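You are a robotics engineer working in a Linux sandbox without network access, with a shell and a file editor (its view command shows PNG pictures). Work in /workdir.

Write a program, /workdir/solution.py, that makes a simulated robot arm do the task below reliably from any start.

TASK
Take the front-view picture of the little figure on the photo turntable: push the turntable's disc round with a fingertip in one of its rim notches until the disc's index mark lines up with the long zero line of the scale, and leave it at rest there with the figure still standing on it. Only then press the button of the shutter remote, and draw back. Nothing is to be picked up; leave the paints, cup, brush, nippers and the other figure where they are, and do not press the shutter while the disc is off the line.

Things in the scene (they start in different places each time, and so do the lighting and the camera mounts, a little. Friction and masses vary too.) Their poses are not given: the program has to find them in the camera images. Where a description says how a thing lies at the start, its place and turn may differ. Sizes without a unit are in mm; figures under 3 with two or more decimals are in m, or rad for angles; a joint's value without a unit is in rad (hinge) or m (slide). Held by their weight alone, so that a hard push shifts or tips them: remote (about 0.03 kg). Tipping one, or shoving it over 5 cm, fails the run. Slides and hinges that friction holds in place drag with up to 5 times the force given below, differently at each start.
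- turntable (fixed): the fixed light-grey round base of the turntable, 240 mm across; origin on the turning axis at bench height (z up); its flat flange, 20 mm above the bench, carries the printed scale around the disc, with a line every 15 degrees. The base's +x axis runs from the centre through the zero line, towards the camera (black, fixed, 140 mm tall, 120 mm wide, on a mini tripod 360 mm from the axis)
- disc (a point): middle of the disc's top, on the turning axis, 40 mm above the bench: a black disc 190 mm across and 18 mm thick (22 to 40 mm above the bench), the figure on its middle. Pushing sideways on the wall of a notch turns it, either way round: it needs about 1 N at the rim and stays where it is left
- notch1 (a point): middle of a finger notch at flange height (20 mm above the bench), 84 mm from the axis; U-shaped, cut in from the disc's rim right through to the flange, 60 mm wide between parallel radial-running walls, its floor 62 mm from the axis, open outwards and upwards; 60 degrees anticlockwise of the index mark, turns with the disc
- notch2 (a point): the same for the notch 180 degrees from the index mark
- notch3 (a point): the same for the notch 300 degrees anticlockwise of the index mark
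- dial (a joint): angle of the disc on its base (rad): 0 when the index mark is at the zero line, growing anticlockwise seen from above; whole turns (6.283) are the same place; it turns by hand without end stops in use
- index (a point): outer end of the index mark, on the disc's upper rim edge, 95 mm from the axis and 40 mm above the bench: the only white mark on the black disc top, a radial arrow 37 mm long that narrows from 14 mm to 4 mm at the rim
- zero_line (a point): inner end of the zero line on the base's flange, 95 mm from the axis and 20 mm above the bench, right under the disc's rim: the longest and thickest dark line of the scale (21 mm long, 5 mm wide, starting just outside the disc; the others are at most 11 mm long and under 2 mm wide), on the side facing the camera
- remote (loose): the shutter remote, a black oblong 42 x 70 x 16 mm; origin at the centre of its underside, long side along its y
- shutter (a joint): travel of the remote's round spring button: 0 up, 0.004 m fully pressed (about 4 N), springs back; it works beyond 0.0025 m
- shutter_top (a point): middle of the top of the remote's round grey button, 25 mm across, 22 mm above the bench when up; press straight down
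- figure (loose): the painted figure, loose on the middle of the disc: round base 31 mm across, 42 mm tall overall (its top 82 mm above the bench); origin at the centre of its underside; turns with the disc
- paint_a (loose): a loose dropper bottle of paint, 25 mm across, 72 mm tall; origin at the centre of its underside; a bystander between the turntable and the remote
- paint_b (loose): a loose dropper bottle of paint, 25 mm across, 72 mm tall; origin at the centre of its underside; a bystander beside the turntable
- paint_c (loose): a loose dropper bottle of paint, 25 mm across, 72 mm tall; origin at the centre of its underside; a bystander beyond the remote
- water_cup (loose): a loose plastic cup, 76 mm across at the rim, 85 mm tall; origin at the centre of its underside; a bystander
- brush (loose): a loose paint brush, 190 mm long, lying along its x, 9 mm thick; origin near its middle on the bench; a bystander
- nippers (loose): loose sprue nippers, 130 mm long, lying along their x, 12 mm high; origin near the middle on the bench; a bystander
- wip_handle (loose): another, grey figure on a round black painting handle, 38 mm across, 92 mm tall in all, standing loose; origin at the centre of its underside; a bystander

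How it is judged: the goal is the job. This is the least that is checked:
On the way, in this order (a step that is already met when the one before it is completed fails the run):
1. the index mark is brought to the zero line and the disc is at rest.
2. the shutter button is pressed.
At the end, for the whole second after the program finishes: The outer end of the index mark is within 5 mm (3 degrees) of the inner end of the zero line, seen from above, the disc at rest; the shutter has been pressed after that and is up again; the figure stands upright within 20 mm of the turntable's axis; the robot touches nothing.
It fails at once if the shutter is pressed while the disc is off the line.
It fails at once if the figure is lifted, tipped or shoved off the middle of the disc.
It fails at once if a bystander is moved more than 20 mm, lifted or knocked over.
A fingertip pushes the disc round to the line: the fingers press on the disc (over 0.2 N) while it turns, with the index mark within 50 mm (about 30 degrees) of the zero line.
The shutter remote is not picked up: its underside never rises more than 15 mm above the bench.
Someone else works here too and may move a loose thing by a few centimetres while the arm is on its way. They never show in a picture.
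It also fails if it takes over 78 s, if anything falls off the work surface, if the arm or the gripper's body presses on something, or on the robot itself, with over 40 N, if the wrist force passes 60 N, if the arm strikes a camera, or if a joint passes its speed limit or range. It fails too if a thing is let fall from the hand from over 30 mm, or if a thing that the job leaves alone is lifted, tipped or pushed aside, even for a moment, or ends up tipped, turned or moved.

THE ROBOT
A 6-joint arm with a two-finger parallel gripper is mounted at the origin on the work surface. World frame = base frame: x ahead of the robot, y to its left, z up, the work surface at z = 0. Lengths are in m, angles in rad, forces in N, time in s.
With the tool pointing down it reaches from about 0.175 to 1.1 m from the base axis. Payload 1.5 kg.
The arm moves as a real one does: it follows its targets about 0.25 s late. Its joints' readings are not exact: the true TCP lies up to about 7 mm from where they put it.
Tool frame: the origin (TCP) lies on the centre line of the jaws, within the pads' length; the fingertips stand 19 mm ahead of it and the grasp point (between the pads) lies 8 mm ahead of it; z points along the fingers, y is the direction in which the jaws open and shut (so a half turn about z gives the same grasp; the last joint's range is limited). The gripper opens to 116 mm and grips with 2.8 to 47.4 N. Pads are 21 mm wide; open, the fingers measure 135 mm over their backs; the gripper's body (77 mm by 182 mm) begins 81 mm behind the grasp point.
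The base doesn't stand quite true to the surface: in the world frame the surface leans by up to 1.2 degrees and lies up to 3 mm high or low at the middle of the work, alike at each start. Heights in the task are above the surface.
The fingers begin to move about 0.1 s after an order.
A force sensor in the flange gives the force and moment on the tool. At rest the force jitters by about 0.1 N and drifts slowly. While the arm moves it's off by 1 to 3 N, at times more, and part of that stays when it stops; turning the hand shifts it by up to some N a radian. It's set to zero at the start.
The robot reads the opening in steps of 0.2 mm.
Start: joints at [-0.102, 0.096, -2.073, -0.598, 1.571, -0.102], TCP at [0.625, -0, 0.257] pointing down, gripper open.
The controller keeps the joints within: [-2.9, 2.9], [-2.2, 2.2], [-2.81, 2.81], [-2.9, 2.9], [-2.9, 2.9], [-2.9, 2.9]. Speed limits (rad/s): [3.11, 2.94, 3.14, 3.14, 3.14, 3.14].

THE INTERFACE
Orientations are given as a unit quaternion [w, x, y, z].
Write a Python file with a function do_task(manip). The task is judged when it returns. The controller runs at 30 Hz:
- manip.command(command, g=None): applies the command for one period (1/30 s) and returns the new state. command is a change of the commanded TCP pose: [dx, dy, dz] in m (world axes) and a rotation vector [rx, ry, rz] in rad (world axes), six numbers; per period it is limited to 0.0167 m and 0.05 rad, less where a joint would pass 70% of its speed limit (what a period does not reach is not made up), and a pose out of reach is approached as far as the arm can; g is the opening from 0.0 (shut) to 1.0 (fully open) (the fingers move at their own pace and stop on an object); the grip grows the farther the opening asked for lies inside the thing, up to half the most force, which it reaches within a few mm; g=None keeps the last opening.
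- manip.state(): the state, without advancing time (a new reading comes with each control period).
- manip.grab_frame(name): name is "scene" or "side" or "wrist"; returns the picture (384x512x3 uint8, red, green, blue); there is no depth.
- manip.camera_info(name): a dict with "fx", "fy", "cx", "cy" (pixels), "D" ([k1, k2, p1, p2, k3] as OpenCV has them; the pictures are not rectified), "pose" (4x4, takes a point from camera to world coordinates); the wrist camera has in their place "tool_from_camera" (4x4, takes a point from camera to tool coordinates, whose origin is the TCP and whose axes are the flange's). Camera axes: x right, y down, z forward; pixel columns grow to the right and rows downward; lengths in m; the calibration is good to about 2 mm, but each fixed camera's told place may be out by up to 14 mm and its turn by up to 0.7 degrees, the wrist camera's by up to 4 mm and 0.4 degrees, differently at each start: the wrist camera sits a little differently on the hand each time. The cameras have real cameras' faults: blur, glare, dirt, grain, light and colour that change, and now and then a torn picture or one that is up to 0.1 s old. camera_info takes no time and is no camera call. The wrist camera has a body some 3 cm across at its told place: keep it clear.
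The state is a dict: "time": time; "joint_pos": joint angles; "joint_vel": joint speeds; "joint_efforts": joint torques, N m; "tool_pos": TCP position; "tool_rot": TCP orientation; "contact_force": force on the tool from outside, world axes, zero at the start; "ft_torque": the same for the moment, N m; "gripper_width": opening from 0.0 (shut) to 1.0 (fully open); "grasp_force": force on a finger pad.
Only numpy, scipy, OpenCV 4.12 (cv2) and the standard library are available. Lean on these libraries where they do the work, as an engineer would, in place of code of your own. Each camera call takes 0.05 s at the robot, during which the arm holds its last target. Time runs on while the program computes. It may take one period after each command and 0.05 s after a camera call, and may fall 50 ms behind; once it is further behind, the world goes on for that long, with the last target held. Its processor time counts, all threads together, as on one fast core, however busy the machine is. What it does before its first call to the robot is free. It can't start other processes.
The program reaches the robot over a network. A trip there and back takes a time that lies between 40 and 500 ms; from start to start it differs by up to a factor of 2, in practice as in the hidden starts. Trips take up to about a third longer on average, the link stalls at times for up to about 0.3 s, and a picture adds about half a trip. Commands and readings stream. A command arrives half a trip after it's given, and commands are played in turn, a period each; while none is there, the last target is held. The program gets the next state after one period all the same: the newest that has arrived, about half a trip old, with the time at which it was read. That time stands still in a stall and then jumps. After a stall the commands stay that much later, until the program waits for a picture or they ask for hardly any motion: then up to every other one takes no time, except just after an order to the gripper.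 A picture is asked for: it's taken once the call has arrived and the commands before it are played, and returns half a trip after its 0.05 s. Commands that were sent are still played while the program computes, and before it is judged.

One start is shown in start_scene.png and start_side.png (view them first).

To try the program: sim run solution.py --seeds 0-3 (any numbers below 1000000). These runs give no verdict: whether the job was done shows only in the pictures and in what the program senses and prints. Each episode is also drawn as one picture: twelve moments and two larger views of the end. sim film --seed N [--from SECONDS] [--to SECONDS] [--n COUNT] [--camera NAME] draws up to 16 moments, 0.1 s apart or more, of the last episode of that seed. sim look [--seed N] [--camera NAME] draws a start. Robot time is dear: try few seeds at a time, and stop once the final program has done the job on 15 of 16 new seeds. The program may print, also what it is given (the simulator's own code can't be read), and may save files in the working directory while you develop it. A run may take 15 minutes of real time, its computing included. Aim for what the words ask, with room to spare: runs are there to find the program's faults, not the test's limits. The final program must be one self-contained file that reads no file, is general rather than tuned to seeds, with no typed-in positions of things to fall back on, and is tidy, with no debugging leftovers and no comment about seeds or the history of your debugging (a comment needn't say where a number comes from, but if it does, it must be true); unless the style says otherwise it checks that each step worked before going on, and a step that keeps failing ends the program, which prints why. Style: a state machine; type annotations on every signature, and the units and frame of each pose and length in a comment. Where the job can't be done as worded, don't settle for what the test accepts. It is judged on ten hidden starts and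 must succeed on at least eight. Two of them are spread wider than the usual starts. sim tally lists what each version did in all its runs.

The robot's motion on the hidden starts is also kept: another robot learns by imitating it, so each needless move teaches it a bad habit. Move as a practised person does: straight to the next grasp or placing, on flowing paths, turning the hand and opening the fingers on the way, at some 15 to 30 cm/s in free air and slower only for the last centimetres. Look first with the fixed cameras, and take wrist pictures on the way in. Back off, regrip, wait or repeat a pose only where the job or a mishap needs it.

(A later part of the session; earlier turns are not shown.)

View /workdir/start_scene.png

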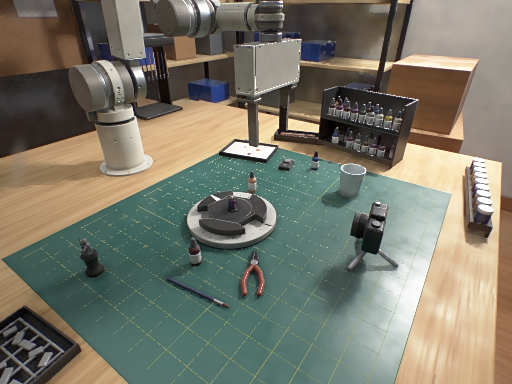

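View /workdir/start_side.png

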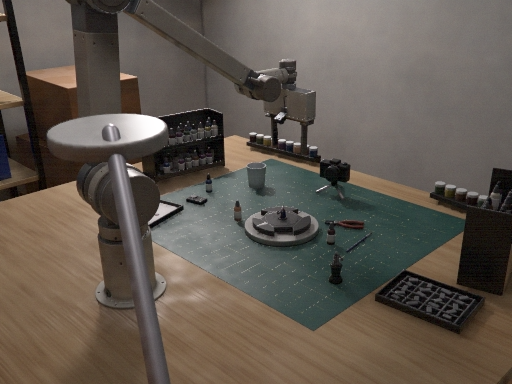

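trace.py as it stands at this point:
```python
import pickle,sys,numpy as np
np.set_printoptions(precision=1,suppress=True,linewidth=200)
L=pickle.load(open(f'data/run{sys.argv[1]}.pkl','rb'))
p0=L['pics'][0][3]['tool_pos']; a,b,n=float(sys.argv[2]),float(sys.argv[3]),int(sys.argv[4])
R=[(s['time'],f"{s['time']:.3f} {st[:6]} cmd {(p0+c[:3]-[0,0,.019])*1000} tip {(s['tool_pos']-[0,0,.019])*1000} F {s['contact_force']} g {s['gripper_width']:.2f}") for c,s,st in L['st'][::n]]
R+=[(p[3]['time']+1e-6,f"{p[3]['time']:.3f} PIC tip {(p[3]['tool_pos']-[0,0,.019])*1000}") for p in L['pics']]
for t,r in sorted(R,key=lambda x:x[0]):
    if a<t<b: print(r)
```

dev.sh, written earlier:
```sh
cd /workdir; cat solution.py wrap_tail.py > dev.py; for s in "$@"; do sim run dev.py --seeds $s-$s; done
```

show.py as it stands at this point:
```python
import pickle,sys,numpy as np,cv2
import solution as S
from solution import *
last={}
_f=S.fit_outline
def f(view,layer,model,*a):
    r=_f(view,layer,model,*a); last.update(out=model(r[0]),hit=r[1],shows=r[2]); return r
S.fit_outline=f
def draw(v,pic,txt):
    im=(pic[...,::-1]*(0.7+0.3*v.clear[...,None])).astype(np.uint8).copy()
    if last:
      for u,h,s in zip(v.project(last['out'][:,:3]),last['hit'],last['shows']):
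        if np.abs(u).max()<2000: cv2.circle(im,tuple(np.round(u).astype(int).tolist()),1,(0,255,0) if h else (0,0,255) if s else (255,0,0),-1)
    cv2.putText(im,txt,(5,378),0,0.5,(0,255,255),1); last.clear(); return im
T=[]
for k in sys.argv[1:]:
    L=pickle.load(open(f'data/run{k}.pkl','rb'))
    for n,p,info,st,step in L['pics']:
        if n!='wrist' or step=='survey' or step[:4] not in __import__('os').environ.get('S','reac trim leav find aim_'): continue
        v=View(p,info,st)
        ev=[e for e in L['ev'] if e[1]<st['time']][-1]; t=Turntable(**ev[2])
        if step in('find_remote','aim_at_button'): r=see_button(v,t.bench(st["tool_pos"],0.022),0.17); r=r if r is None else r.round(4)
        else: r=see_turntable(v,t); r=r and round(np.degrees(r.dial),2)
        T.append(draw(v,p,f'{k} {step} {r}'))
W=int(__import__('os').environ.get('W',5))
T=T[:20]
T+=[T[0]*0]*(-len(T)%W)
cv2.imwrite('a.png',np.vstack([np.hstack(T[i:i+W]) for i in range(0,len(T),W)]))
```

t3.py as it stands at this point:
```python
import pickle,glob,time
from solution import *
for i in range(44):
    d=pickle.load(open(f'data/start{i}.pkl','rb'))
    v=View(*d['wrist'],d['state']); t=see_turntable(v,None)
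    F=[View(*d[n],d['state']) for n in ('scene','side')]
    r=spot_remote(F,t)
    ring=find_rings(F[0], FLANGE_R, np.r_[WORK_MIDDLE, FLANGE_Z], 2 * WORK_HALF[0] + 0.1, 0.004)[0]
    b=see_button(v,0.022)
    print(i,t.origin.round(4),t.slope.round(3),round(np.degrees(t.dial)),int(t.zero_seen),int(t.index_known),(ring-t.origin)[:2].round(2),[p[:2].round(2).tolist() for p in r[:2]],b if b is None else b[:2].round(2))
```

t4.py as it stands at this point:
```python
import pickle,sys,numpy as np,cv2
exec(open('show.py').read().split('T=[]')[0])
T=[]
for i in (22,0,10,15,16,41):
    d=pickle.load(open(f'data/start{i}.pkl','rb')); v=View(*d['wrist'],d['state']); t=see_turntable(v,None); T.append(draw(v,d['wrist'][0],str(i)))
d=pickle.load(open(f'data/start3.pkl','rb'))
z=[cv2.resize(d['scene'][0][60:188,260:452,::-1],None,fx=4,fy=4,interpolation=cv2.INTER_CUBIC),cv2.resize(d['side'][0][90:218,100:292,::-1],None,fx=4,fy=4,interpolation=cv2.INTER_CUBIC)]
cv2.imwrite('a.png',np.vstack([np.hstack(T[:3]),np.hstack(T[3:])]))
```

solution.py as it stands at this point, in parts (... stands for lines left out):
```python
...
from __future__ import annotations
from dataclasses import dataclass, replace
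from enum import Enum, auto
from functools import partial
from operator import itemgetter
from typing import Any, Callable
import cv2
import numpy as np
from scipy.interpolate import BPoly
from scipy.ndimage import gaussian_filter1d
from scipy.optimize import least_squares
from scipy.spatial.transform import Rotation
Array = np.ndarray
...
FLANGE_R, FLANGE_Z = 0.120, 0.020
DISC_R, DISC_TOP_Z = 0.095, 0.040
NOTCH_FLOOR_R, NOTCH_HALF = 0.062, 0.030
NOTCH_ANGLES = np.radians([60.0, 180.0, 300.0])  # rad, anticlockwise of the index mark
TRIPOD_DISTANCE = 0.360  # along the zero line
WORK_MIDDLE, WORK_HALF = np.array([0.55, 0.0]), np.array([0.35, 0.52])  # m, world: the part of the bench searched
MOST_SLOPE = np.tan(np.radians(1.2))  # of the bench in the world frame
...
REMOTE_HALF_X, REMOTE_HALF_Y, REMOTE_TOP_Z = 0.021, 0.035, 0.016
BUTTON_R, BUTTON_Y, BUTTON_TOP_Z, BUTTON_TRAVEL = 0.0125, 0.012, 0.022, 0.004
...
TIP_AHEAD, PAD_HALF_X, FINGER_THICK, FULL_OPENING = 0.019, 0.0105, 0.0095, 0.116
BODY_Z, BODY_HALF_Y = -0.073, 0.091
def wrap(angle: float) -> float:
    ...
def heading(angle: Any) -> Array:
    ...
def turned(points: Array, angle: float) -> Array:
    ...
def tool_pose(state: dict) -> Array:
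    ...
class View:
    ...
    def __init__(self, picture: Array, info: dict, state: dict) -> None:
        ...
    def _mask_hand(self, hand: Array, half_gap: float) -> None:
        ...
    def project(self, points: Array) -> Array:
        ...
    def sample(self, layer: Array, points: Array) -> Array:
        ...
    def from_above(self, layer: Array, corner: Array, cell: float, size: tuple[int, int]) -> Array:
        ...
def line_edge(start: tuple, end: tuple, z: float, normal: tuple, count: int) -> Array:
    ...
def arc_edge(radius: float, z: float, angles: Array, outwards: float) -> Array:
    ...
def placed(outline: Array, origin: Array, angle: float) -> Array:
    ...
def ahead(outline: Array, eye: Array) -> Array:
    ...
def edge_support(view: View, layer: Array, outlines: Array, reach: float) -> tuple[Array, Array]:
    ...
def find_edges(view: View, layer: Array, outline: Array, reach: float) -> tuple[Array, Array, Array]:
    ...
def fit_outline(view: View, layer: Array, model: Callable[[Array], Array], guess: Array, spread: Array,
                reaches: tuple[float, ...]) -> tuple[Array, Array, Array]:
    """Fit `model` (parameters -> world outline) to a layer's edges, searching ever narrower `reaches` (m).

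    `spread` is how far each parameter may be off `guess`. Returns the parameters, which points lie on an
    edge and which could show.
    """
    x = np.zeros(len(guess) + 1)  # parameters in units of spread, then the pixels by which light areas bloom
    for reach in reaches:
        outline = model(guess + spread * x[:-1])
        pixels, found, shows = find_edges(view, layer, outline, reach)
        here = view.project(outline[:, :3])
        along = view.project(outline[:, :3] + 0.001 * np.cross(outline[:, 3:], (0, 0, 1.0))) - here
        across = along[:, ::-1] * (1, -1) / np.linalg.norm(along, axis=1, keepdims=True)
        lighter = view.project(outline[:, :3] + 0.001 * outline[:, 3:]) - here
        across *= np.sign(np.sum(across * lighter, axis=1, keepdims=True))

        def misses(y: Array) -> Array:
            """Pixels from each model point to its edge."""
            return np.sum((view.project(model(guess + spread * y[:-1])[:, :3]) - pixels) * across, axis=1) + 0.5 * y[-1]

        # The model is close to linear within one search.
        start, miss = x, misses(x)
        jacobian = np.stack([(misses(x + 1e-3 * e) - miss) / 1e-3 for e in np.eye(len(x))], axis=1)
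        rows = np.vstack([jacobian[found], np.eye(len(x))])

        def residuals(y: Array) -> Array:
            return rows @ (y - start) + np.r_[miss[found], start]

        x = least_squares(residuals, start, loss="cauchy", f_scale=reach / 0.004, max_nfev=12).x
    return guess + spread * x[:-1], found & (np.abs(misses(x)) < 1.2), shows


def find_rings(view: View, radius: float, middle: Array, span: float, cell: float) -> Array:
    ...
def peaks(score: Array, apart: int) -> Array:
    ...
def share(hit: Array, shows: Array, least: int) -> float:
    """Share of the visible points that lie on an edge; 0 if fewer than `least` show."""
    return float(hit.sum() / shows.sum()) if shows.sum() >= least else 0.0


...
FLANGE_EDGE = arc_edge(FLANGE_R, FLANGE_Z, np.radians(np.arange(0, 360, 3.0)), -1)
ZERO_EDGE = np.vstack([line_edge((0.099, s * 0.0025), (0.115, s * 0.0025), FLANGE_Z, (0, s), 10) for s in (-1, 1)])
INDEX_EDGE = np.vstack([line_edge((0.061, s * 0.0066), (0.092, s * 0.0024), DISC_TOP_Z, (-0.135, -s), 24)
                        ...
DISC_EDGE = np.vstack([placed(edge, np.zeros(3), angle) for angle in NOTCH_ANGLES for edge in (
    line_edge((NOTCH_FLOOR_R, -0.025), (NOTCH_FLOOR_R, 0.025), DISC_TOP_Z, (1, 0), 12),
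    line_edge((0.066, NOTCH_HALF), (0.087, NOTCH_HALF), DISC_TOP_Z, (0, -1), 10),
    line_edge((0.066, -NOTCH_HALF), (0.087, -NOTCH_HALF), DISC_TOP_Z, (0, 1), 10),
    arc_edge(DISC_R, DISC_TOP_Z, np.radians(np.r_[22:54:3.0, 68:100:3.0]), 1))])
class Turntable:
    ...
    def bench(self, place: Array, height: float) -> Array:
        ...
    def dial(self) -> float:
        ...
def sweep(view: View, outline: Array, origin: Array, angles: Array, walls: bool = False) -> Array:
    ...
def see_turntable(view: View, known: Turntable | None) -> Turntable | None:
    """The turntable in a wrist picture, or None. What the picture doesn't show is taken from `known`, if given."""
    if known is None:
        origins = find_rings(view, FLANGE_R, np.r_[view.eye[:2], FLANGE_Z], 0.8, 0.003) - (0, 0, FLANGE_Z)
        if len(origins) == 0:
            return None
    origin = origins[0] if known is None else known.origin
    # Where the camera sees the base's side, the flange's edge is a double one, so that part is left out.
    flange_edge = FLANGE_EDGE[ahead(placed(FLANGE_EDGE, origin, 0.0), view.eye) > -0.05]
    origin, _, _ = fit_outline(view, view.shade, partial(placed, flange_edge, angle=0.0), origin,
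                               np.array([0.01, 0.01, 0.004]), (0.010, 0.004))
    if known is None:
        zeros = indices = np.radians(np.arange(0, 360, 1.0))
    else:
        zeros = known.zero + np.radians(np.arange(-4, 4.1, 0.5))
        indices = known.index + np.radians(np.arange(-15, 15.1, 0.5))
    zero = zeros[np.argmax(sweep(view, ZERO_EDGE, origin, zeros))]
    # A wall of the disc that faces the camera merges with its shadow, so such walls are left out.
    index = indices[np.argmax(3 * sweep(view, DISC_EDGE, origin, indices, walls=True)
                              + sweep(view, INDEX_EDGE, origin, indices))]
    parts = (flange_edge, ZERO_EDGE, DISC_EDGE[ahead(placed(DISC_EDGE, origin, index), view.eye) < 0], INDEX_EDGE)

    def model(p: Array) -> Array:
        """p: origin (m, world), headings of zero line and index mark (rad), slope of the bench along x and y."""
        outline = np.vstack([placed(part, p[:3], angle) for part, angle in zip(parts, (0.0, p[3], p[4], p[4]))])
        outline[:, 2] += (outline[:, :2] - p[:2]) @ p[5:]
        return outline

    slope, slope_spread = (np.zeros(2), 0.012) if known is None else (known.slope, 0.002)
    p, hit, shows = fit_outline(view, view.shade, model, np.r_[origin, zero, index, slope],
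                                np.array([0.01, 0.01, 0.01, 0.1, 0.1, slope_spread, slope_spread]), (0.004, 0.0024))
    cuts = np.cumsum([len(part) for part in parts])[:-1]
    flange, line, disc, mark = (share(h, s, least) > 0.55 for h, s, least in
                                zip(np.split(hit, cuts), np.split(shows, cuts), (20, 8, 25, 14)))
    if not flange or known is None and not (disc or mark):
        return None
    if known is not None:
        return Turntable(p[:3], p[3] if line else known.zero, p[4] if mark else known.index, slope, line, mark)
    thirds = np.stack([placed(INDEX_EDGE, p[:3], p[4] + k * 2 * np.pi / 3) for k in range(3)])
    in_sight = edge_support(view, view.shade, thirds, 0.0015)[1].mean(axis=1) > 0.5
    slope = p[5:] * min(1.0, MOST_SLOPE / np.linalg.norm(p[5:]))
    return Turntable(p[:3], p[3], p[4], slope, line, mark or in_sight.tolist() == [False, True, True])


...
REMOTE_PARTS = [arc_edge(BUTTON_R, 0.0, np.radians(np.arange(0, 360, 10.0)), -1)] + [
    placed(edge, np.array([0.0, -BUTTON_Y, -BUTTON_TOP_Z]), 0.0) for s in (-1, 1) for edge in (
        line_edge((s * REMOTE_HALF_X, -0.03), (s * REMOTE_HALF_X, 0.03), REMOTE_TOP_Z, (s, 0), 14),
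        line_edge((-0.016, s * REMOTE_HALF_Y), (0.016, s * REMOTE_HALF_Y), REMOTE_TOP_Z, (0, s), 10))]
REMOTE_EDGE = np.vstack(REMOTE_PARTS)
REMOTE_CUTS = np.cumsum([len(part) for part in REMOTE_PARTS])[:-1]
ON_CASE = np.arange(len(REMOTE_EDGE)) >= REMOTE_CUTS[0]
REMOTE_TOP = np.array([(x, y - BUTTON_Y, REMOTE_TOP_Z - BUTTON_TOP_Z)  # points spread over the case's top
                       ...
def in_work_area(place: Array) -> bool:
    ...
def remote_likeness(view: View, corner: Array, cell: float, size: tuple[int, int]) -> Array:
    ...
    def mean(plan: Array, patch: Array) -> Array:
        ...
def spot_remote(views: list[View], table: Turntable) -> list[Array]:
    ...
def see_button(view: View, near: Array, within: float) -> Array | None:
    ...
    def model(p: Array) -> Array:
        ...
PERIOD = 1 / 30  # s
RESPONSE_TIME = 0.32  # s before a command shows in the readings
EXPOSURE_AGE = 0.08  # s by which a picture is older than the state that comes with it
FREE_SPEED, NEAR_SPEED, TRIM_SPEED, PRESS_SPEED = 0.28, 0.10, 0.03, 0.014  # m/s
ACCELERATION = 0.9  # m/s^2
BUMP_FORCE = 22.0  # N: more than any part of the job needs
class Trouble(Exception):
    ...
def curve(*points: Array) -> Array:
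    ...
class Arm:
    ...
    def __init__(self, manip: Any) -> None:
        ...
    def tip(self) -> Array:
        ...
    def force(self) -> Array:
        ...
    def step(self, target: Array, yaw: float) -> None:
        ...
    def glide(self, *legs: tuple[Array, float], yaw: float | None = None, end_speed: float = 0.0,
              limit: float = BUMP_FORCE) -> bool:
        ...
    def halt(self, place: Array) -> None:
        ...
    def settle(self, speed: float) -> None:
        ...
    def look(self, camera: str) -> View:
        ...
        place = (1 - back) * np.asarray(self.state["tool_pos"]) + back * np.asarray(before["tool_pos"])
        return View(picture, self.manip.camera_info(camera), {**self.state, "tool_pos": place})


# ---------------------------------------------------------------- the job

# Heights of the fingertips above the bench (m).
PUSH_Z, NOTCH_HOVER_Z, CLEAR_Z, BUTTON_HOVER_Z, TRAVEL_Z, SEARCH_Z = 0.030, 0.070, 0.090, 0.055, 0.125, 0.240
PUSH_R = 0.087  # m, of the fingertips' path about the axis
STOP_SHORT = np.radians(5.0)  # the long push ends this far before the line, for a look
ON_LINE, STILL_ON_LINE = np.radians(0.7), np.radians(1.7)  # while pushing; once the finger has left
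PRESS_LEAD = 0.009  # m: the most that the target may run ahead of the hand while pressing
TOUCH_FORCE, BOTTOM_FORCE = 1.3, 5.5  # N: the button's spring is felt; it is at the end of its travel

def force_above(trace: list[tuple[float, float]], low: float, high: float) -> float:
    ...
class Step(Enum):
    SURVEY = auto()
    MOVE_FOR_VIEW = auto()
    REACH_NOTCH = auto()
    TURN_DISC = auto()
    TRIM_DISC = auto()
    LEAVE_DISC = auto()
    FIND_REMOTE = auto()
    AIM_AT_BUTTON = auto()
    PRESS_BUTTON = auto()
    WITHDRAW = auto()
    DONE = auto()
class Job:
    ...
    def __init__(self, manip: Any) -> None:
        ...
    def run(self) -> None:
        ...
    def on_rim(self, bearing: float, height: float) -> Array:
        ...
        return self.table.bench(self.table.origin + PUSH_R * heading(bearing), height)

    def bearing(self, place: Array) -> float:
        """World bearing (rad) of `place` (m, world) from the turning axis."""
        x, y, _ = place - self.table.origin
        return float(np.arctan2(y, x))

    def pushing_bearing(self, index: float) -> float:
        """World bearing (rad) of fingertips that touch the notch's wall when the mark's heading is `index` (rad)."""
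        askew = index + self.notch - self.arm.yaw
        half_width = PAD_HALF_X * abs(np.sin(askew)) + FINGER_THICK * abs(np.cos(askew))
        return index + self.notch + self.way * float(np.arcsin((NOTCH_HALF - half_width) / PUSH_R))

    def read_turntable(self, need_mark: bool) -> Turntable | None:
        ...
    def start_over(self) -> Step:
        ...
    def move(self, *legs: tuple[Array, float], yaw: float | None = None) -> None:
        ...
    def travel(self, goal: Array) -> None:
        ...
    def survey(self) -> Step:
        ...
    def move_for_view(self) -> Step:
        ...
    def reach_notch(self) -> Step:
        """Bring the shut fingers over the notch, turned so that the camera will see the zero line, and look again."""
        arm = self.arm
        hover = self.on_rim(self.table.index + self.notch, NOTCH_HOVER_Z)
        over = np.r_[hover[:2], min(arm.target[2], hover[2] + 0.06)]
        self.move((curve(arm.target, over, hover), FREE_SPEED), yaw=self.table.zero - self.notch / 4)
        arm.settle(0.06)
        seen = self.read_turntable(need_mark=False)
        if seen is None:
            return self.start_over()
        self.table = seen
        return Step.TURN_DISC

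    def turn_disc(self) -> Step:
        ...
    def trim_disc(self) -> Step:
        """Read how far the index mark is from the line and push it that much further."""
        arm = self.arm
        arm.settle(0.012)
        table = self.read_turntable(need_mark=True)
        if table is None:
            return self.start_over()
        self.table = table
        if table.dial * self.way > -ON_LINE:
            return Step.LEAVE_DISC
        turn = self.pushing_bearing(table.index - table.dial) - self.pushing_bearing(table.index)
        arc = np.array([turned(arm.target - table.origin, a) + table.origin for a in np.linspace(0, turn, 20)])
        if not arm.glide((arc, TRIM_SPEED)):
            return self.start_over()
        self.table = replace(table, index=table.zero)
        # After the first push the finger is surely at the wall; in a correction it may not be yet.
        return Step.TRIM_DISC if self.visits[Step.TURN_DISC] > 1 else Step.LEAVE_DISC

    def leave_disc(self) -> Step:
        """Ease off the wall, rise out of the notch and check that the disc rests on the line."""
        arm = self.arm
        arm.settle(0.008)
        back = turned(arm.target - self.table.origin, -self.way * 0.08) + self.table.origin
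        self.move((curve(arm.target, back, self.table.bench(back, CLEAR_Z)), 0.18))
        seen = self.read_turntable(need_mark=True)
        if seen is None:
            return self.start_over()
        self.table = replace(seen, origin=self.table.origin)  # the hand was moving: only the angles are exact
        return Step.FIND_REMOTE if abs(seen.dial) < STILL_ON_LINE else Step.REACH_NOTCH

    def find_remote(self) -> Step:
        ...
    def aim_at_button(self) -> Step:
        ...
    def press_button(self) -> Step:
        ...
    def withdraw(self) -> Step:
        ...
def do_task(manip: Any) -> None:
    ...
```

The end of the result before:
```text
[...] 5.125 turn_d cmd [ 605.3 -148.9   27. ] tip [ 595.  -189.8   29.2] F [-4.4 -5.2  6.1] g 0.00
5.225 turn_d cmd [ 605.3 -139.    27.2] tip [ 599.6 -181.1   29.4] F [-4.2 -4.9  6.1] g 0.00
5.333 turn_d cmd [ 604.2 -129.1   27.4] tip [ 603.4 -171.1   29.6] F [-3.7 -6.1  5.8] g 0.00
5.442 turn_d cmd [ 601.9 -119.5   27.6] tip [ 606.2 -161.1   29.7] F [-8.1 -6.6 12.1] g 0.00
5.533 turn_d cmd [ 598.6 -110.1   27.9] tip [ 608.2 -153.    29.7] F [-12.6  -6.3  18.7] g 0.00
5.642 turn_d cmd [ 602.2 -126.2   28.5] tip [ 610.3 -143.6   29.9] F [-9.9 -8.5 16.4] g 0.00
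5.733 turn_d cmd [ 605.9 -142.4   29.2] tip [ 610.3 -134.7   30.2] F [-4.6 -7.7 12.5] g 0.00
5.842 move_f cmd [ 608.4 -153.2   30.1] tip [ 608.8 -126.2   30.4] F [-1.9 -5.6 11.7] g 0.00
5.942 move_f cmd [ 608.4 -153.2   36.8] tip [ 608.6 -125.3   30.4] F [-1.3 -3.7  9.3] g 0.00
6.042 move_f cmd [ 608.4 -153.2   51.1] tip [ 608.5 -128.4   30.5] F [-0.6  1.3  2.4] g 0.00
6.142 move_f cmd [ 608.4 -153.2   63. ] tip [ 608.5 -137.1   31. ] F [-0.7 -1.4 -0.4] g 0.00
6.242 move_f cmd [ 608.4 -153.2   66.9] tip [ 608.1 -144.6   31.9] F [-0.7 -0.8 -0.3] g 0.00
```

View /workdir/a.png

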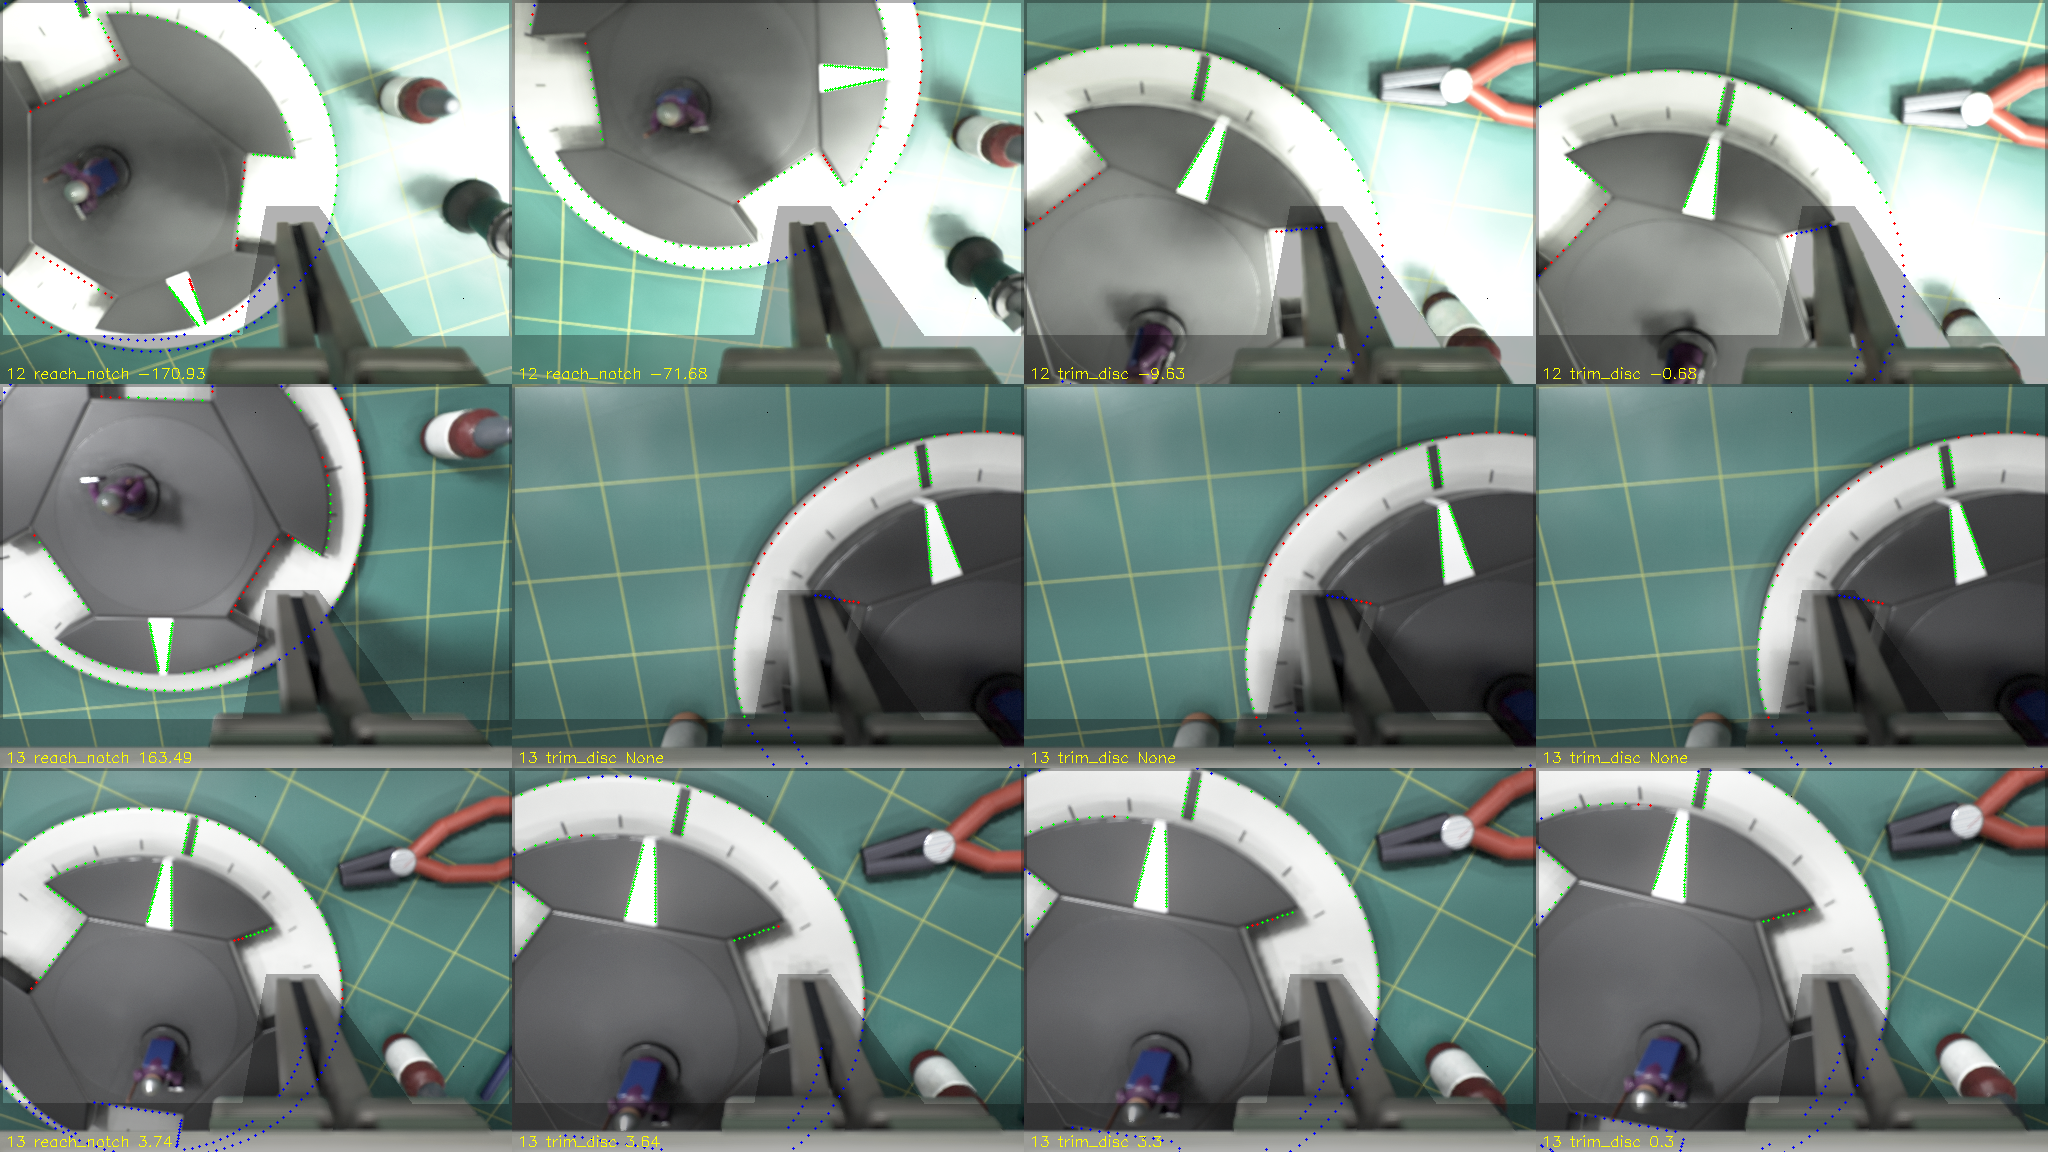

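```bash
cd /workdir; python3 - <<'E'
s=open('solution.py').read()
def rep(a,b):
    global s
    assert s.count(a)==1,a
    s=s.replace(a,b)
rep("view.eye) > -0.05]","view.eye) > -0.13 * view.eye[2]]")
rep("""    p, hit, shows = fit_outline(view, view.shade, model, np.r_[origin, zero, index, slope],
                                np.array([0.01, 0.01, 0.01, 0.1, 0.1, slope_spread, slope_spread]), (0.004, 0.0024))
""","""    spread = np.array([0.01, 0.01, 0.01, 0.1, 0.1, slope_spread, slope_spread])
    p, hit, shows = fit_outline(view, view.shade, model, np.r_[origin, zero, index, slope], spread,
                                (0.006, 0.004, 0.0024))
""")
rep("""    if not flange or known is None and not (disc or mark):
        return None
    if known is not None:
        return Turntable(p[:3], p[3] if line else known.zero, p[4] if mark else known.index, slope, line, mark)
""","""    if known is not None:
        if not (flange or line + disc + mark >= 2):
            return None
        return Turntable(p[:3], p[3] if line else known.zero, p[4] if mark else known.index, slope, line, mark)
    if not (flange and (disc or mark)):
        return None
""")
rep("np.abs(misses(x)) < 1.2","np.abs(misses(x)) < 1.5")
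rep("= 0.030, 0.070","= 0.027, 0.070")
rep("""        self.table = seen
        return Step.TURN_DISC""","""        # The hand was still sinking, so this height is no better than the survey's.
        self.table = replace(seen, origin=np.r_[seen.origin[:2], (seen.origin[2] + self.table.origin[2]) / 2])
        return Step.TURN_DISC""")
rep("""        back = turned(arm.target - self.table.origin, -self.way * 0.08) + self.table.origin
        self.move((curve(arm.target, back, self.table.bench(back, CLEAR_Z)), 0.18))
""","""        # The arm is sprung against the wall: rising before it is free would flick the disc on.
        back, further = (turned(arm.target - self.table.origin, -self.way * a) + self.table.origin for a in (0.08, 0.14))
        rise = curve(back, further, further + (0, 0, 0.01), self.table.bench(further, CLEAR_Z))
        self.move((curve(arm.target, back), 0.05), (rise, 0.2))
""")
open('solution.py','w').write(s)
E
cat > t6.py <<'E'
import pickle,glob,sys
from solution import *
for k in range(int(sys.argv[1]),len(glob.glob('data/run*'))):
    L=pickle.load(open(f'data/run{k}.pkl','rb')); o=[]
    for n,p,info,st,step in L['pics']:
        if n!='wrist' or step[:4] not in 'surv reac trim leav': continue
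        v=View(p,info,st); t=None
        if step!='survey': t=Turntable(**[e for e in L['ev'] if e[1]<st['time']][-1][2])
        r=see_turntable(v,t); o.append(step[0]+(' NONE' if r is None else f' z{r.origin[2]*1000:.1f} d{np.degrees(r.dial):.1f} {int(r.zero_seen)}{int(r.index_known)}'))
    print(k,' | '.join(o))
E
python3 t6.py 0; sed -i 's/b=see_button(v,0.022)/b=None/' t3.py; python3 t3.py | cut -c1-58 | awk '{printf "%s | ",$0; if(NR%3==0)print ""}';awk 'length>120{print FILENAME": "FNR": "length}' solution.py
```

```text
0 s z-1.9 d52.0 11 | r z-4.0 d51.9 01 | t z-3.5 d4.1 11 | l z8.2 d0.9 11
1 s z-9.4 d155.7 11 | r z-10.2 d155.7 01 | t z-8.7 d7.1 11 | l z1.9 d4.6 11 | r z-14.5 d4.4 11 | t z-8.5 d4.2 11 | t z-8.3 d1.9 11 | t z-8.5 d-0.5 11 | l z2.1 d-1.3 11
2 s z-6.3 d156.7 11 | r z-7.8 d156.6 01 | t z-6.6 d7.2 11 | l z6.9 d-0.1 11
3 s z-3.5 d62.0 11 | r z-5.3 d61.8 01 | t z-4.1 d7.1 11 | l z7.8 d1.9 11 | r z-9.8 d1.8 11 | t z-3.9 d1.7 11 | t z-3.8 d1.7 11 | t z-3.7 d1.7 11 | t z-3.9 d1.7 11 | t z-3.8 d1.5 11 | t z-4.0 d0.0 11 | l z6.1 d-0.5 11
4 s z-9.4 d155.7 11 | r z-10.2 d155.7 01 | t z-8.7 d7.1 11 | l z1.9 d0.8 11
5 s z-3.5 d62.0 11 | r z-5.3 d61.8 01 | t z-4.1 d7.1 11 | l z6.7 d0.3 11
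6 s z-7.4 d145.2 11 | r z-7.9 d145.3 01 | t z-6.0 d4.4 11 | l z5.9 d0.0 11
7 s z-10.5 d-82.7 11 | r z-12.5 d-83.0 11 | t z-9.5 d-7.2 11 | l z2.8 d0.9 11
8 s z-7.0 d-82.8 11 | r z-8.9 d-82.3 11 | t z-7.5 d-7.6 11 | l z2.5 d0.5 11
9 s z-12.5 d-106.9 11 | r z-13.0 d-106.4 10 | t z-10.6 d0.7 11 | l z-1.0 d1.1 11
10 s z-12.0 d-85.6 11 | s z-11.9 d-85.6 11 | s z-11.1 d-86.3 11 | r z-12.0 d-85.6 10 | t z-11.4 d-5.3 11 | t z-11.4 d-5.0 11 | t z-11.3 d-4.8 11 | s z-12.4 d-4.8 11 | r z-11.4 d-4.8 11 | t z-10.4 d-4.9 11 | l z1.9 d-1.1 11
11 s z-8.7 d-65.0 11 | r z-9.3 d-64.8 11 | t z-8.0 d-6.9 11 | l z4.7 d1.7 11 | r z-8.2 d1.6 11 | t z-7.9 d1.6 11 | t z-8.0 d1.5 11 | t z-8.1 d1.5 11 | t z-8.3 d1.5 11 | t z-8.3 d-0.0 11 | l z2.8 d-0.0 11
12 s z-6.3 d-172.4 11 | r z-7.2 d-172.4 01 | s z-6.9 d-72.3 11 | s z-7.0 d-72.3 11 | s z-6.5 d-71.6 11 | s z-6.7 d-71.8 11 | r z-7.5 d-71.7 01 | t z-5.5 d-9.6 11 | t z-5.3 d-0.7 11 | l z7.6 d-0.3 11
13 s z-6.1 d163.7 11 | r z-6.6 d163.5 01 | t z-5.7 d4.2 11 | t z-5.8 d3.9 11 | t z-5.7 d3.9 11 | s z-6.6 d3.8 11 | r z-5.4 d3.7 11 | t z-5.2 d3.6 11 | t z-3.9 d3.3 11 | t z-4.5 d0.3 11 | l z6.1 d0.3 11
0 [ 0.5248 -0.0979 -0.0101] [-0.003  0.021] 112 1 1 [-0.   | 1 [ 0.5924 -0.0175 -0.0081] [-0.01   0.019] -100 1 1 [ 0.0 | 2 [ 0.5525  0.0193 -0.0076] [-0.002  0.021] 107 1 1 [0.01  | 
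3 [ 0.6047  0.0097 -0.0056] [0.003 0.021] 127 1 1 [ 0.01 - | 4 [ 0.5065 -0.0375 -0.0108] [-0.008  0.019] -126 1 1 [-0.0 | 5 [ 0.5148 -0.019  -0.0106] [-0.005  0.02 ] 118 1 1 [ 0.   | 
6 [ 0.5369  0.0485 -0.0035] [-0.009  0.019] 62 1 1 [0.01 0 | 7 [ 0.546  -0.0105 -0.0071] [-0.015  0.015] 76 1 1 [-0.    | 8 [ 0.5528 -0.0055 -0.0076] [-0.015  0.014] 105 1 1 [ 0.03 | 
9 [ 0.5203 -0.0228 -0.0073] [0.001 0.021] 145 1 1 [-0.01   | 10 [ 0.5691 -0.098  -0.0119] [-0.009  0.019] -86 1 1 [0.01 | 11 [ 0.5656  0.0532 -0.0082] [-0.013  0.016] -150 1 1 [ 0. | 
12 [ 0.512   0.1116 -0.0019] [-0.007  0.02 ] 52 1 1 [ 0.02 | 13 [ 0.5591 -0.0911 -0.0081] [-0.003  0.021] 145 1 1 [ 0.0 | 14 [ 0.5823 -0.0704 -0.0087] [-0.002  0.021] 94 1 1 [0. 0. | 
15 [ 0.5239  0.1072 -0.0017] [-0.01   0.019] 171 1 1 [ 0.0 | 16 [ 0.5471  0.0567 -0.0042] [-0.012  0.013] 78 1 1 [ 0.02 | 17 [ 0.5542 -0.0897 -0.0069] [-0.009  0.019] -137 1 1 [0.0 | 
18 [ 0.5874 -0.023  -0.006 ] [-0.008  0.019] 75 1 1 [ 0.02 | 19 [ 0.6095  0.0298 -0.0076] [-0.004  0.021] 76 1 1 [-0.01 | 20 [ 0.5772 -0.0027 -0.0065] [-0.012  0.017] -170 1 1 [ 0. | 
21 [ 0.5894  0.0376 -0.0057] [0.    0.019] 160 1 1 [-0.    | 22 [ 0.5289 -0.1397 -0.0125] [-0.     0.021] -107 1 1 [ 0. | 23 [ 0.5697  0.0248 -0.0031] [-0.001  0.02 ] -129 1 1 [ 0. | 
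24 [ 0.5546  0.0119 -0.0087] [-0.002  0.021] 106 1 1 [ 0.0 | 25 [ 0.5892  0.0309 -0.0065] [0.003 0.021] 148 1 1 [ 0.01  | 26 [ 0.5865 -0.0754 -0.0094] [-0.011  0.018] 147 1 1 [ 0.0 | 
27 [ 0.5102  0.0211 -0.0079] [0.003 0.017] 41 1 1 [ 0.03 - | 28 [ 0.5444  0.1243 -0.0074] [-0.006  0.02 ] 77 1 1 [0.01  | 29 [ 0.5205 -0.0132 -0.0063] [-0.003  0.021] 157 1 1 [ 0.0 | 
30 [ 0.528  -0.0283 -0.0103] [0.003 0.021] -57 1 1 [ 0.03  | 31 [ 0.5737 -0.0937 -0.0085] [-0.012  0.017] 144 1 1 [ 0.  | 32 [ 0.542  -0.1684 -0.0099] [-0.001  0.021] -63 1 1 [ 0.  | 
33 [ 0.561  -0.028  -0.0096] [-0.009  0.019] -126 1 1 [ 0. | 34 [ 0.5252  0.0796 -0.0049] [-0.001  0.015] -153 1 1 [0.  | 35 [ 0.6077 -0.109  -0.0137] [-0.013  0.017] 154 1 0 [ 0.0 | 
36 [ 0.4578 -0.0425 -0.0105] [-0.001  0.021] -83 1 1 [0.01 | 37 [ 0.5419  0.0645 -0.0096] [-0.002  0.021] -83 1 1 [ 0.0 | 38 [ 0.5579  0.0373 -0.0053] [-0.002  0.021] 120 1 1 [ 0.0 | 
39 [ 0.5189  0.0021 -0.0069] [-0.007  0.02 ] 157 1 1 [ 0.0 | 40 [ 0.5379 -0.0465 -0.0122] [-0.008  0.02 ] -135 1 1 [0.  | 41 [ 0.5239 -0.1791 -0.007 ] [-0.     0.018] -83 1 1 [0.01 | 
42 [ 0.5962 -0.14   -0.0104] [-0.001  0.021] 162 1 1 [ 0.0 | 43 [ 0.5628 -0.1006 -0.0094] [-0.003  0.021] 156 1 1 [-0.  | solution.py: 695: 121
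```

```bash
cd /workdir; cat > t7.py <<'E'
import pickle,glob,sys
from solution import *
A=[];B=[]
def go(name,v,t):
    r=see_turntable(v,t)
    if r is None: print(name,'none'); return
    o=np.stack([placed(INDEX_EDGE,r.origin,r.index+k*2*np.pi/3) for k in range(3)])
    s,sh=edge_support(v,view_layer(v),o,0.002)
    for k in range(3):
        if sh[k].sum()>=14: (B if k else A).append((round(float(s[k].sum()/sh[k].sum()),2),name))
view_layer=lambda v:v.shade
for i in range(44):
    d=pickle.load(open(f'data/start{i}.pkl','rb')); go(f's{i}',View(*d['wrist'],d['state']),None)
for k in range(len(glob.glob('data/run*'))):
    L=pickle.load(open(f'data/run{k}.pkl','rb'))
    for n,p,info,st,step in L['pics']:
        if n=='wrist' and step[:4] in 'surv reac trim leav':
            go(f'{k}{step[0]}',View(p,info,st),None if step=='survey' else Turntable(**[e for e in L['ev'] if e[1]<st['time']][-1][2]))
print(sorted(A)[:8]);print(sorted(B)[-8:])
E
python3 t7.py; sed -n 695p solution.py
```

```text
[(0.33, '12s'), (0.41, 's35'), (0.54, '12s'), (0.6, 's24'), (0.64, '12s'), (0.64, '12s'), (0.66, 's0'), (0.66, 's4')]
[(0.03, 's4'), (0.03, 's8'), (0.04, '12s'), (0.04, '13l'), (0.04, 's19'), (0.06, 's26'), (0.07, '2s'), (0.07, 's29')]
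        back, further = (turned(arm.target - self.table.origin, -self.way * a) + self.table.origin for a in (0.08, 0.14))
```

```bash
cd /workdir; python3 - <<'E'
s=open('solution.py').read()
def rep(a,b):
    global s
    assert s.count(a)==1,a
    s=s.replace(a,b)
rep("""        back, further = (turned(arm.target - self.table.origin, -self.way * a) + self.table.origin for a in (0.08, 0.14))
""","""        back, further = (self.round_axis(-self.way * turn) for turn in (0.08, 0.14))
""")
rep("np.array([turned(arm.target - table.origin, a) + table.origin for a in np.linspace(0, turn, 20)])","np.array([self.round_axis(part) for part in np.linspace(0, turn, 20)])")
rep("""    def pushing_bearing(""",'''    def round_axis(self, turn: float) -> Array:
        """The commanded fingertips (m, world) taken `turn` (rad) anticlockwise round the axis."""
        return turned(self.arm.target - self.table.origin, turn) + self.table.origin

    def pushing_bearing(''')
rep("""    flange, line, disc, mark = (share(h, s, least) > 0.55 for h, s, least in
                                zip(np.split(hit, cuts), np.split(shows, cuts), (20, 8, 25, 14)))
""","""    flange, line, disc = (share(h, s, least) > 0.55 for h, s, least in
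                          zip(np.split(hit, cuts), np.split(shows, cuts), (20, 8, 25)))
    # The notches look the same after a third of a turn; only the mark tells the three ways apart.
    thirds = np.stack([placed(INDEX_EDGE, p[:3], p[4] + k * 2 * np.pi / 3) for k in range(3)])
    contrast, visible = edge_support(view, view.shade, thirds, 0.002)
    mark = share(contrast[0], visible[0], 14) > 0.28
""")
rep("""    thirds = np.stack([placed(INDEX_EDGE, p[:3], p[4] + k * 2 * np.pi / 3) for k in range(3)])
    in_sight = edge_support(view, view.shade, thirds, 0.0015)[1].mean(axis=1) > 0.5
""","""    in_sight = visible.mean(axis=1) > 0.5
""")
rep('"""Share of the visible points that lie on an edge; 0 if fewer than `least` show."""','"""Mean of `hit` over the points that show; 0 if fewer than `least` do."""')
open('solution.py','w').write(s)
E
python3 t6.py 9; python3 t3.py | grep -vc ' 1 1 \['; awk 'length>120' solution.py; bash dev.sh 1001 1004 1005 | grep -v drawn; python3 trace.py 14 5.1 6.9 3
```

```text
9 s z-12.5 d-106.9 11 | r z-13.0 d-106.4 10 | t z-10.6 d0.7 11 | l z-1.0 d1.1 11
10 s z-12.0 d-85.6 11 | s z-11.9 d-85.6 11 | s z-11.1 d-86.3 11 | r z-12.0 d-85.6 10 | t z-11.4 d-5.3 11 | t z-11.4 d-5.0 11 | t z-11.3 d-4.8 11 | s z-12.4 d-4.8 11 | r z-11.4 d-4.8 11 | t z-10.4 d-4.9 11 | l z1.9 d-1.1 11
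11 s z-8.7 d-65.0 11 | r z-9.3 d-64.8 11 | t z-8.0 d-6.9 11 | l z4.7 d1.7 11 | r z-8.2 d1.6 11 | t z-7.9 d1.6 11 | t z-8.0 d1.5 11 | t z-8.1 d1.5 11 | t z-8.3 d1.5 11 | t z-8.3 d-0.0 11 | l z2.8 d-0.0 11
12 s z-6.3 d-172.4 11 | r z-7.2 d-172.4 01 | s z-6.9 d-72.3 11 | s z-7.0 d-72.3 11 | s z-6.5 d-71.6 11 | s z-6.7 d-71.8 11 | r z-7.5 d-71.7 01 | t z-5.5 d-9.6 11 | t z-5.3 d-0.7 11 | l z7.6 d-0.3 11
13 s z-6.1 d163.7 11 | r z-6.6 d163.5 01 | t z-5.7 d4.2 11 | t z-5.8 d3.9 11 | t z-5.7 d3.9 11 | s z-6.6 d3.8 11 | r z-5.4 d3.7 11 | t z-5.2 d3.6 11 | t z-3.9 d3.3 11 | t z-4.5 d0.3 11 | l z6.1 d0.3 11
0
seed 1001: ran (13.63 s, 0.23 s of it while the program computed)
  peaks (forces smoothed over 0.04 s; joint_speed as a share of its limit): {'wrist_N': 11.4, 'joint_speed': 0.2}
  printed:
     0.53 survey -> REACH_NOTCH o [614.2 -45.3  -8.7] zero 14.9 dial -64.97 11 sl [-0.006  0.02 ] 
     2.23 reach_notch -> TURN_DISC o [614.9 -45.   -8.3] zero 14.7 dial -64.75 11 sl [-0.006  0.02 ] 
     3.83 turn_disc -> TRIM_DISC 
     5.10 trim_disc -> LEAVE_DISC o [615.6 -45.3  -7.8] zero 15.0 dial -6.65 11 sl [-0.006  0.02 ] 
     6.37 leave_disc -> FIND_REMOTE o [614.9 -45.6  -8.3] zero 14.6 dial 0.47 11 sl [-0.006  0.02 ] 
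     7.76 find_remote -> AIM_AT_BUTTON button [525.3 260.1  20.9]
     9.08 aim_at_button -> PRESS_BUTTON button [524.3 260.8  20.9]
    11.17 press_button -> WITHDRAW tip [525.4 261.1  16.2] F [-1.4 -1.   8.6]
    12.22 withdraw -> DONE tip [525.2 261.  117.7] F [ 0.4 -0.5 -0.3]
    Shutter pressed with the index mark +0.5 degrees from the zero line.
    log 14
1 run
seed 1004: ran (24.3 s, 0.23 s of it while the program computed)
  peaks (forces smoothed over 0.04 s; joint_speed as a share of its limit): {'wrist_N': 12.77, 'joint_speed': 0.27}
  printed:
     0.71 survey -> REACH_NOTCH o [ 516.5 -146.7   -6.3] zero -5.4 dial -172.39 11 sl [-0.006  0.02 ] 
     3.02 reach_notch -> TURN_DISC o [ 519.1 -144.5   -5.8] zero -5.4 dial -172.37 01 sl [-0.006  0.02 ] 
     6.28 turn_disc -> TRIM_DISC 
     7.63 trim_disc -> MOVE_FOR_VIEW o [ 518.2 -145.1   -9.7] zero -6.7 dial -3.74 10 sl [-0.006  0.02 ] o [ 518.2 -145.    -9.7] zero -6.7 dial -3.73 10 sl [-0.006  0.02 ] o [ 518.2 -145.    -9.9] zero -6.7 dial -3.68 10 sl [-0.006  0.02 ] 
     9.90 move_for_view -> SURVEY 
    10.18 survey -> REACH_NOTCH o [ 518.  -145.2   -7.3] zero -5.7 dial -7.70 11 sl [-0.013  0.017] 
    12.00 reach_notch -> TURN_DISC o [ 518.6 -145.7   -6.9] zero -5.5 dial -7.61 11 sl [-0.013  0.017] 
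    12.77 turn_disc -> TRIM_DISC 
    13.93 trim_disc -> TRIM_DISC o [ 519.1 -145.7   -6.1] zero -5.8 dial -7.14 11 sl [-0.013  0.017] 
    14.61 trim_disc -> LEAVE_DISC o [ 519.  -145.8   -5.9] zero -5.8 dial 0.09 11 sl [-0.013  0.017] 
    15.61 leave_disc -> FIND_REMOTE o [ 518.9 -145.5   -4.4] zero -5.7 dial 0.38 11 sl [-0.013  0.017] 
    18.02 find_remote -> AIM_AT_BUTTON button [504.6 295.5  23.6]
    19.51 aim_at_button -> PRESS_BUTTON button [504.  290.8  23.6]
    21.77 press_button -> WITHDRAW tip [505.2 291.1  16.8] F [-1.5 -0.8 10.1]
    22.84 withdraw -> DONE tip [505.3 291.2 117.2] F [0.6 1.1 0.4]
    Shutter pressed with the index mark +0.4 degrees from the zero line.
    log 15
1 run
seed 1005: ran (22.97 s, 0.13 s of it while the program computed)
  peaks (forces smoothed over 0.04 s; joint_speed as a share of its limit): {'wrist_N': 10.56, 'joint_speed': 0.2}
  printed:
     0.69 survey -> REACH_NOTCH o [525.  -32.1  -6.2] zero 9.6 dial 163.71 11 sl [0.005 0.02 ] 
     2.73 reach_notch -> TURN_DISC o [525.4 -33.8  -4.8] zero 9.6 dial 163.38 01 sl [0.005 0.02 ] 
     5.85 turn_disc -> TRIM_DISC 
     6.90 trim_disc -> LEAVE_DISC o [524.4 -34.1  -5.5] zero 9.8 dial 4.14 11 sl [0.005 0.02 ] 
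     8.27 leave_disc -> REACH_NOTCH o [524.2 -33.9  -3. ] zero 9.5 dial -1.97 11 sl [0.005 0.02 ] 
     9.20 reach_notch -> TURN_DISC o [524.4 -33.9  -5.3] zero 9.6 dial -2.04 11 sl [0.005 0.02 ] 
     9.87 turn_disc -> TRIM_DISC 
    10.70 trim_disc -> TRIM_DISC o [524.3 -34.1  -5.6] zero 9.8 dial -1.97 11 sl [0.005 0.02 ] 
    11.53 trim_disc -> TRIM_DISC o [524.5 -34.1  -5.2] zero 9.9 dial -1.95 11 sl [0.005 0.02 ] 
    12.33 trim_disc -> TRIM_DISC o [524.7 -34.2  -5. ] zero 9.9 dial -1.92 11 sl [0.005 0.02 ] 
    13.10 trim_disc -> TRIM_DISC o [524.7 -34.1  -4.9] zero 9.9 dial -1.91 11 sl [0.005 0.02 ] 
    13.70 trim_disc -> LEAVE_DISC o [524.6 -34.2  -4.7] zero 10.0 dial -0.39 11 sl [0.005 0.02 ] 
    14.67 leave_disc -> FIND_REMOTE o [524.1 -33.9  -3.1] zero 9.7 dial -0.29 11 sl [0.005 0.02 ] 
    16.70 find_remote -> AIM_AT_BUTTON button [558.7 410.2  26.4]
    18.06 aim_at_button -> PRESS_BUTTON button [557.3 417.1  26.4]
    20.46 press_button -> WITHDRAW tip [558.8 417.6  18.7] F [-1.6 -0.9  7.9]
    21.52 withdraw -> DONE tip [558.3 417.3 121.2] F [-0.2 -0.1  0.4]
    Shutter pressed with the index mark -0.3 degrees from the zero line.
    log 16
1 run
5.200 leave_ cmd [617.9  41.9  20.1] tip [625.4  38.8  19.7] F [ 4.7 -8.2 -2. ] g 0.00
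5.300 leave_ cmd [617.9  41.9  20.1] tip [623.   39.2  19.8] F [ 4.4 -7.9 -1.4] g 0.00
5.400 leave_ cmd [617.9  41.9  20.1] tip [621.2  39.5  19.8] F [ 4.8 -7.8 -1.4] g 0.00
5.500 leave_ cmd [617.9  41.9  20.1] tip [620.3  39.7  19.9] F [ 4.6 -8.1 -1.8] g 0.00
5.592 leave_ cmd [621.5  41.7  20.1] tip [619.9  39.7  19.9] F [ 4.9 -7.5 -1.5] g 0.00
5.700 leave_ cmd [626.8  41.2  20.9] tip [619.7  39.8  19.9] F [ 4.8 -6.9 -1.1] g 0.00
5.800 leave_ cmd [629.5  40.8  33.2] tip [619.7  39.8  19.9] F [ 4.8 -6.7 -1. ] g 0.00
5.900 leave_ cmd [630.   40.7  52.7] tip [619.9  40.   20. ] F [ 1.9 -3.4 -1.1] g 0.00
5.992 leave_ cmd [630.   40.7  71.3] tip [620.3  40.9  20.5] F [ 1.3 -1.  -2.1] g 0.00
6.100 leave_ cmd [630.   40.7  81.8] tip [623.2  41.4  29.8] F [-0.3  0.3 -0.8] g 0.00
6.367 PIC tip [630.   41.2  71.1]
6.392 find_r cmd [630.   40.7  84.5] tip [630.1  41.2  73.5] F [ 0.6 -0.7  0.5] g 0.00
6.500 find_r cmd [630.   40.7  91.6] tip [630.4  41.2  79.8] F [ 0.2 -0.4  0.1] g 0.00
6.600 find_r cmd [629.8  41.1 107.6] tip [630.1  41.2  81.8] F [ 0.4 -0.8 -0.3] g 0.00
6.692 find_r cmd [621.1  56.7 120.6] tip [629.5  41.2  84.1] F [-0.  -0.1 -0.8] g 0.00
6.792 find_r cmd [607.7  80.7 121.9] tip [629.1  41.2  90.9] F [ 0.1  0.  -1.2] g 0.00
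```

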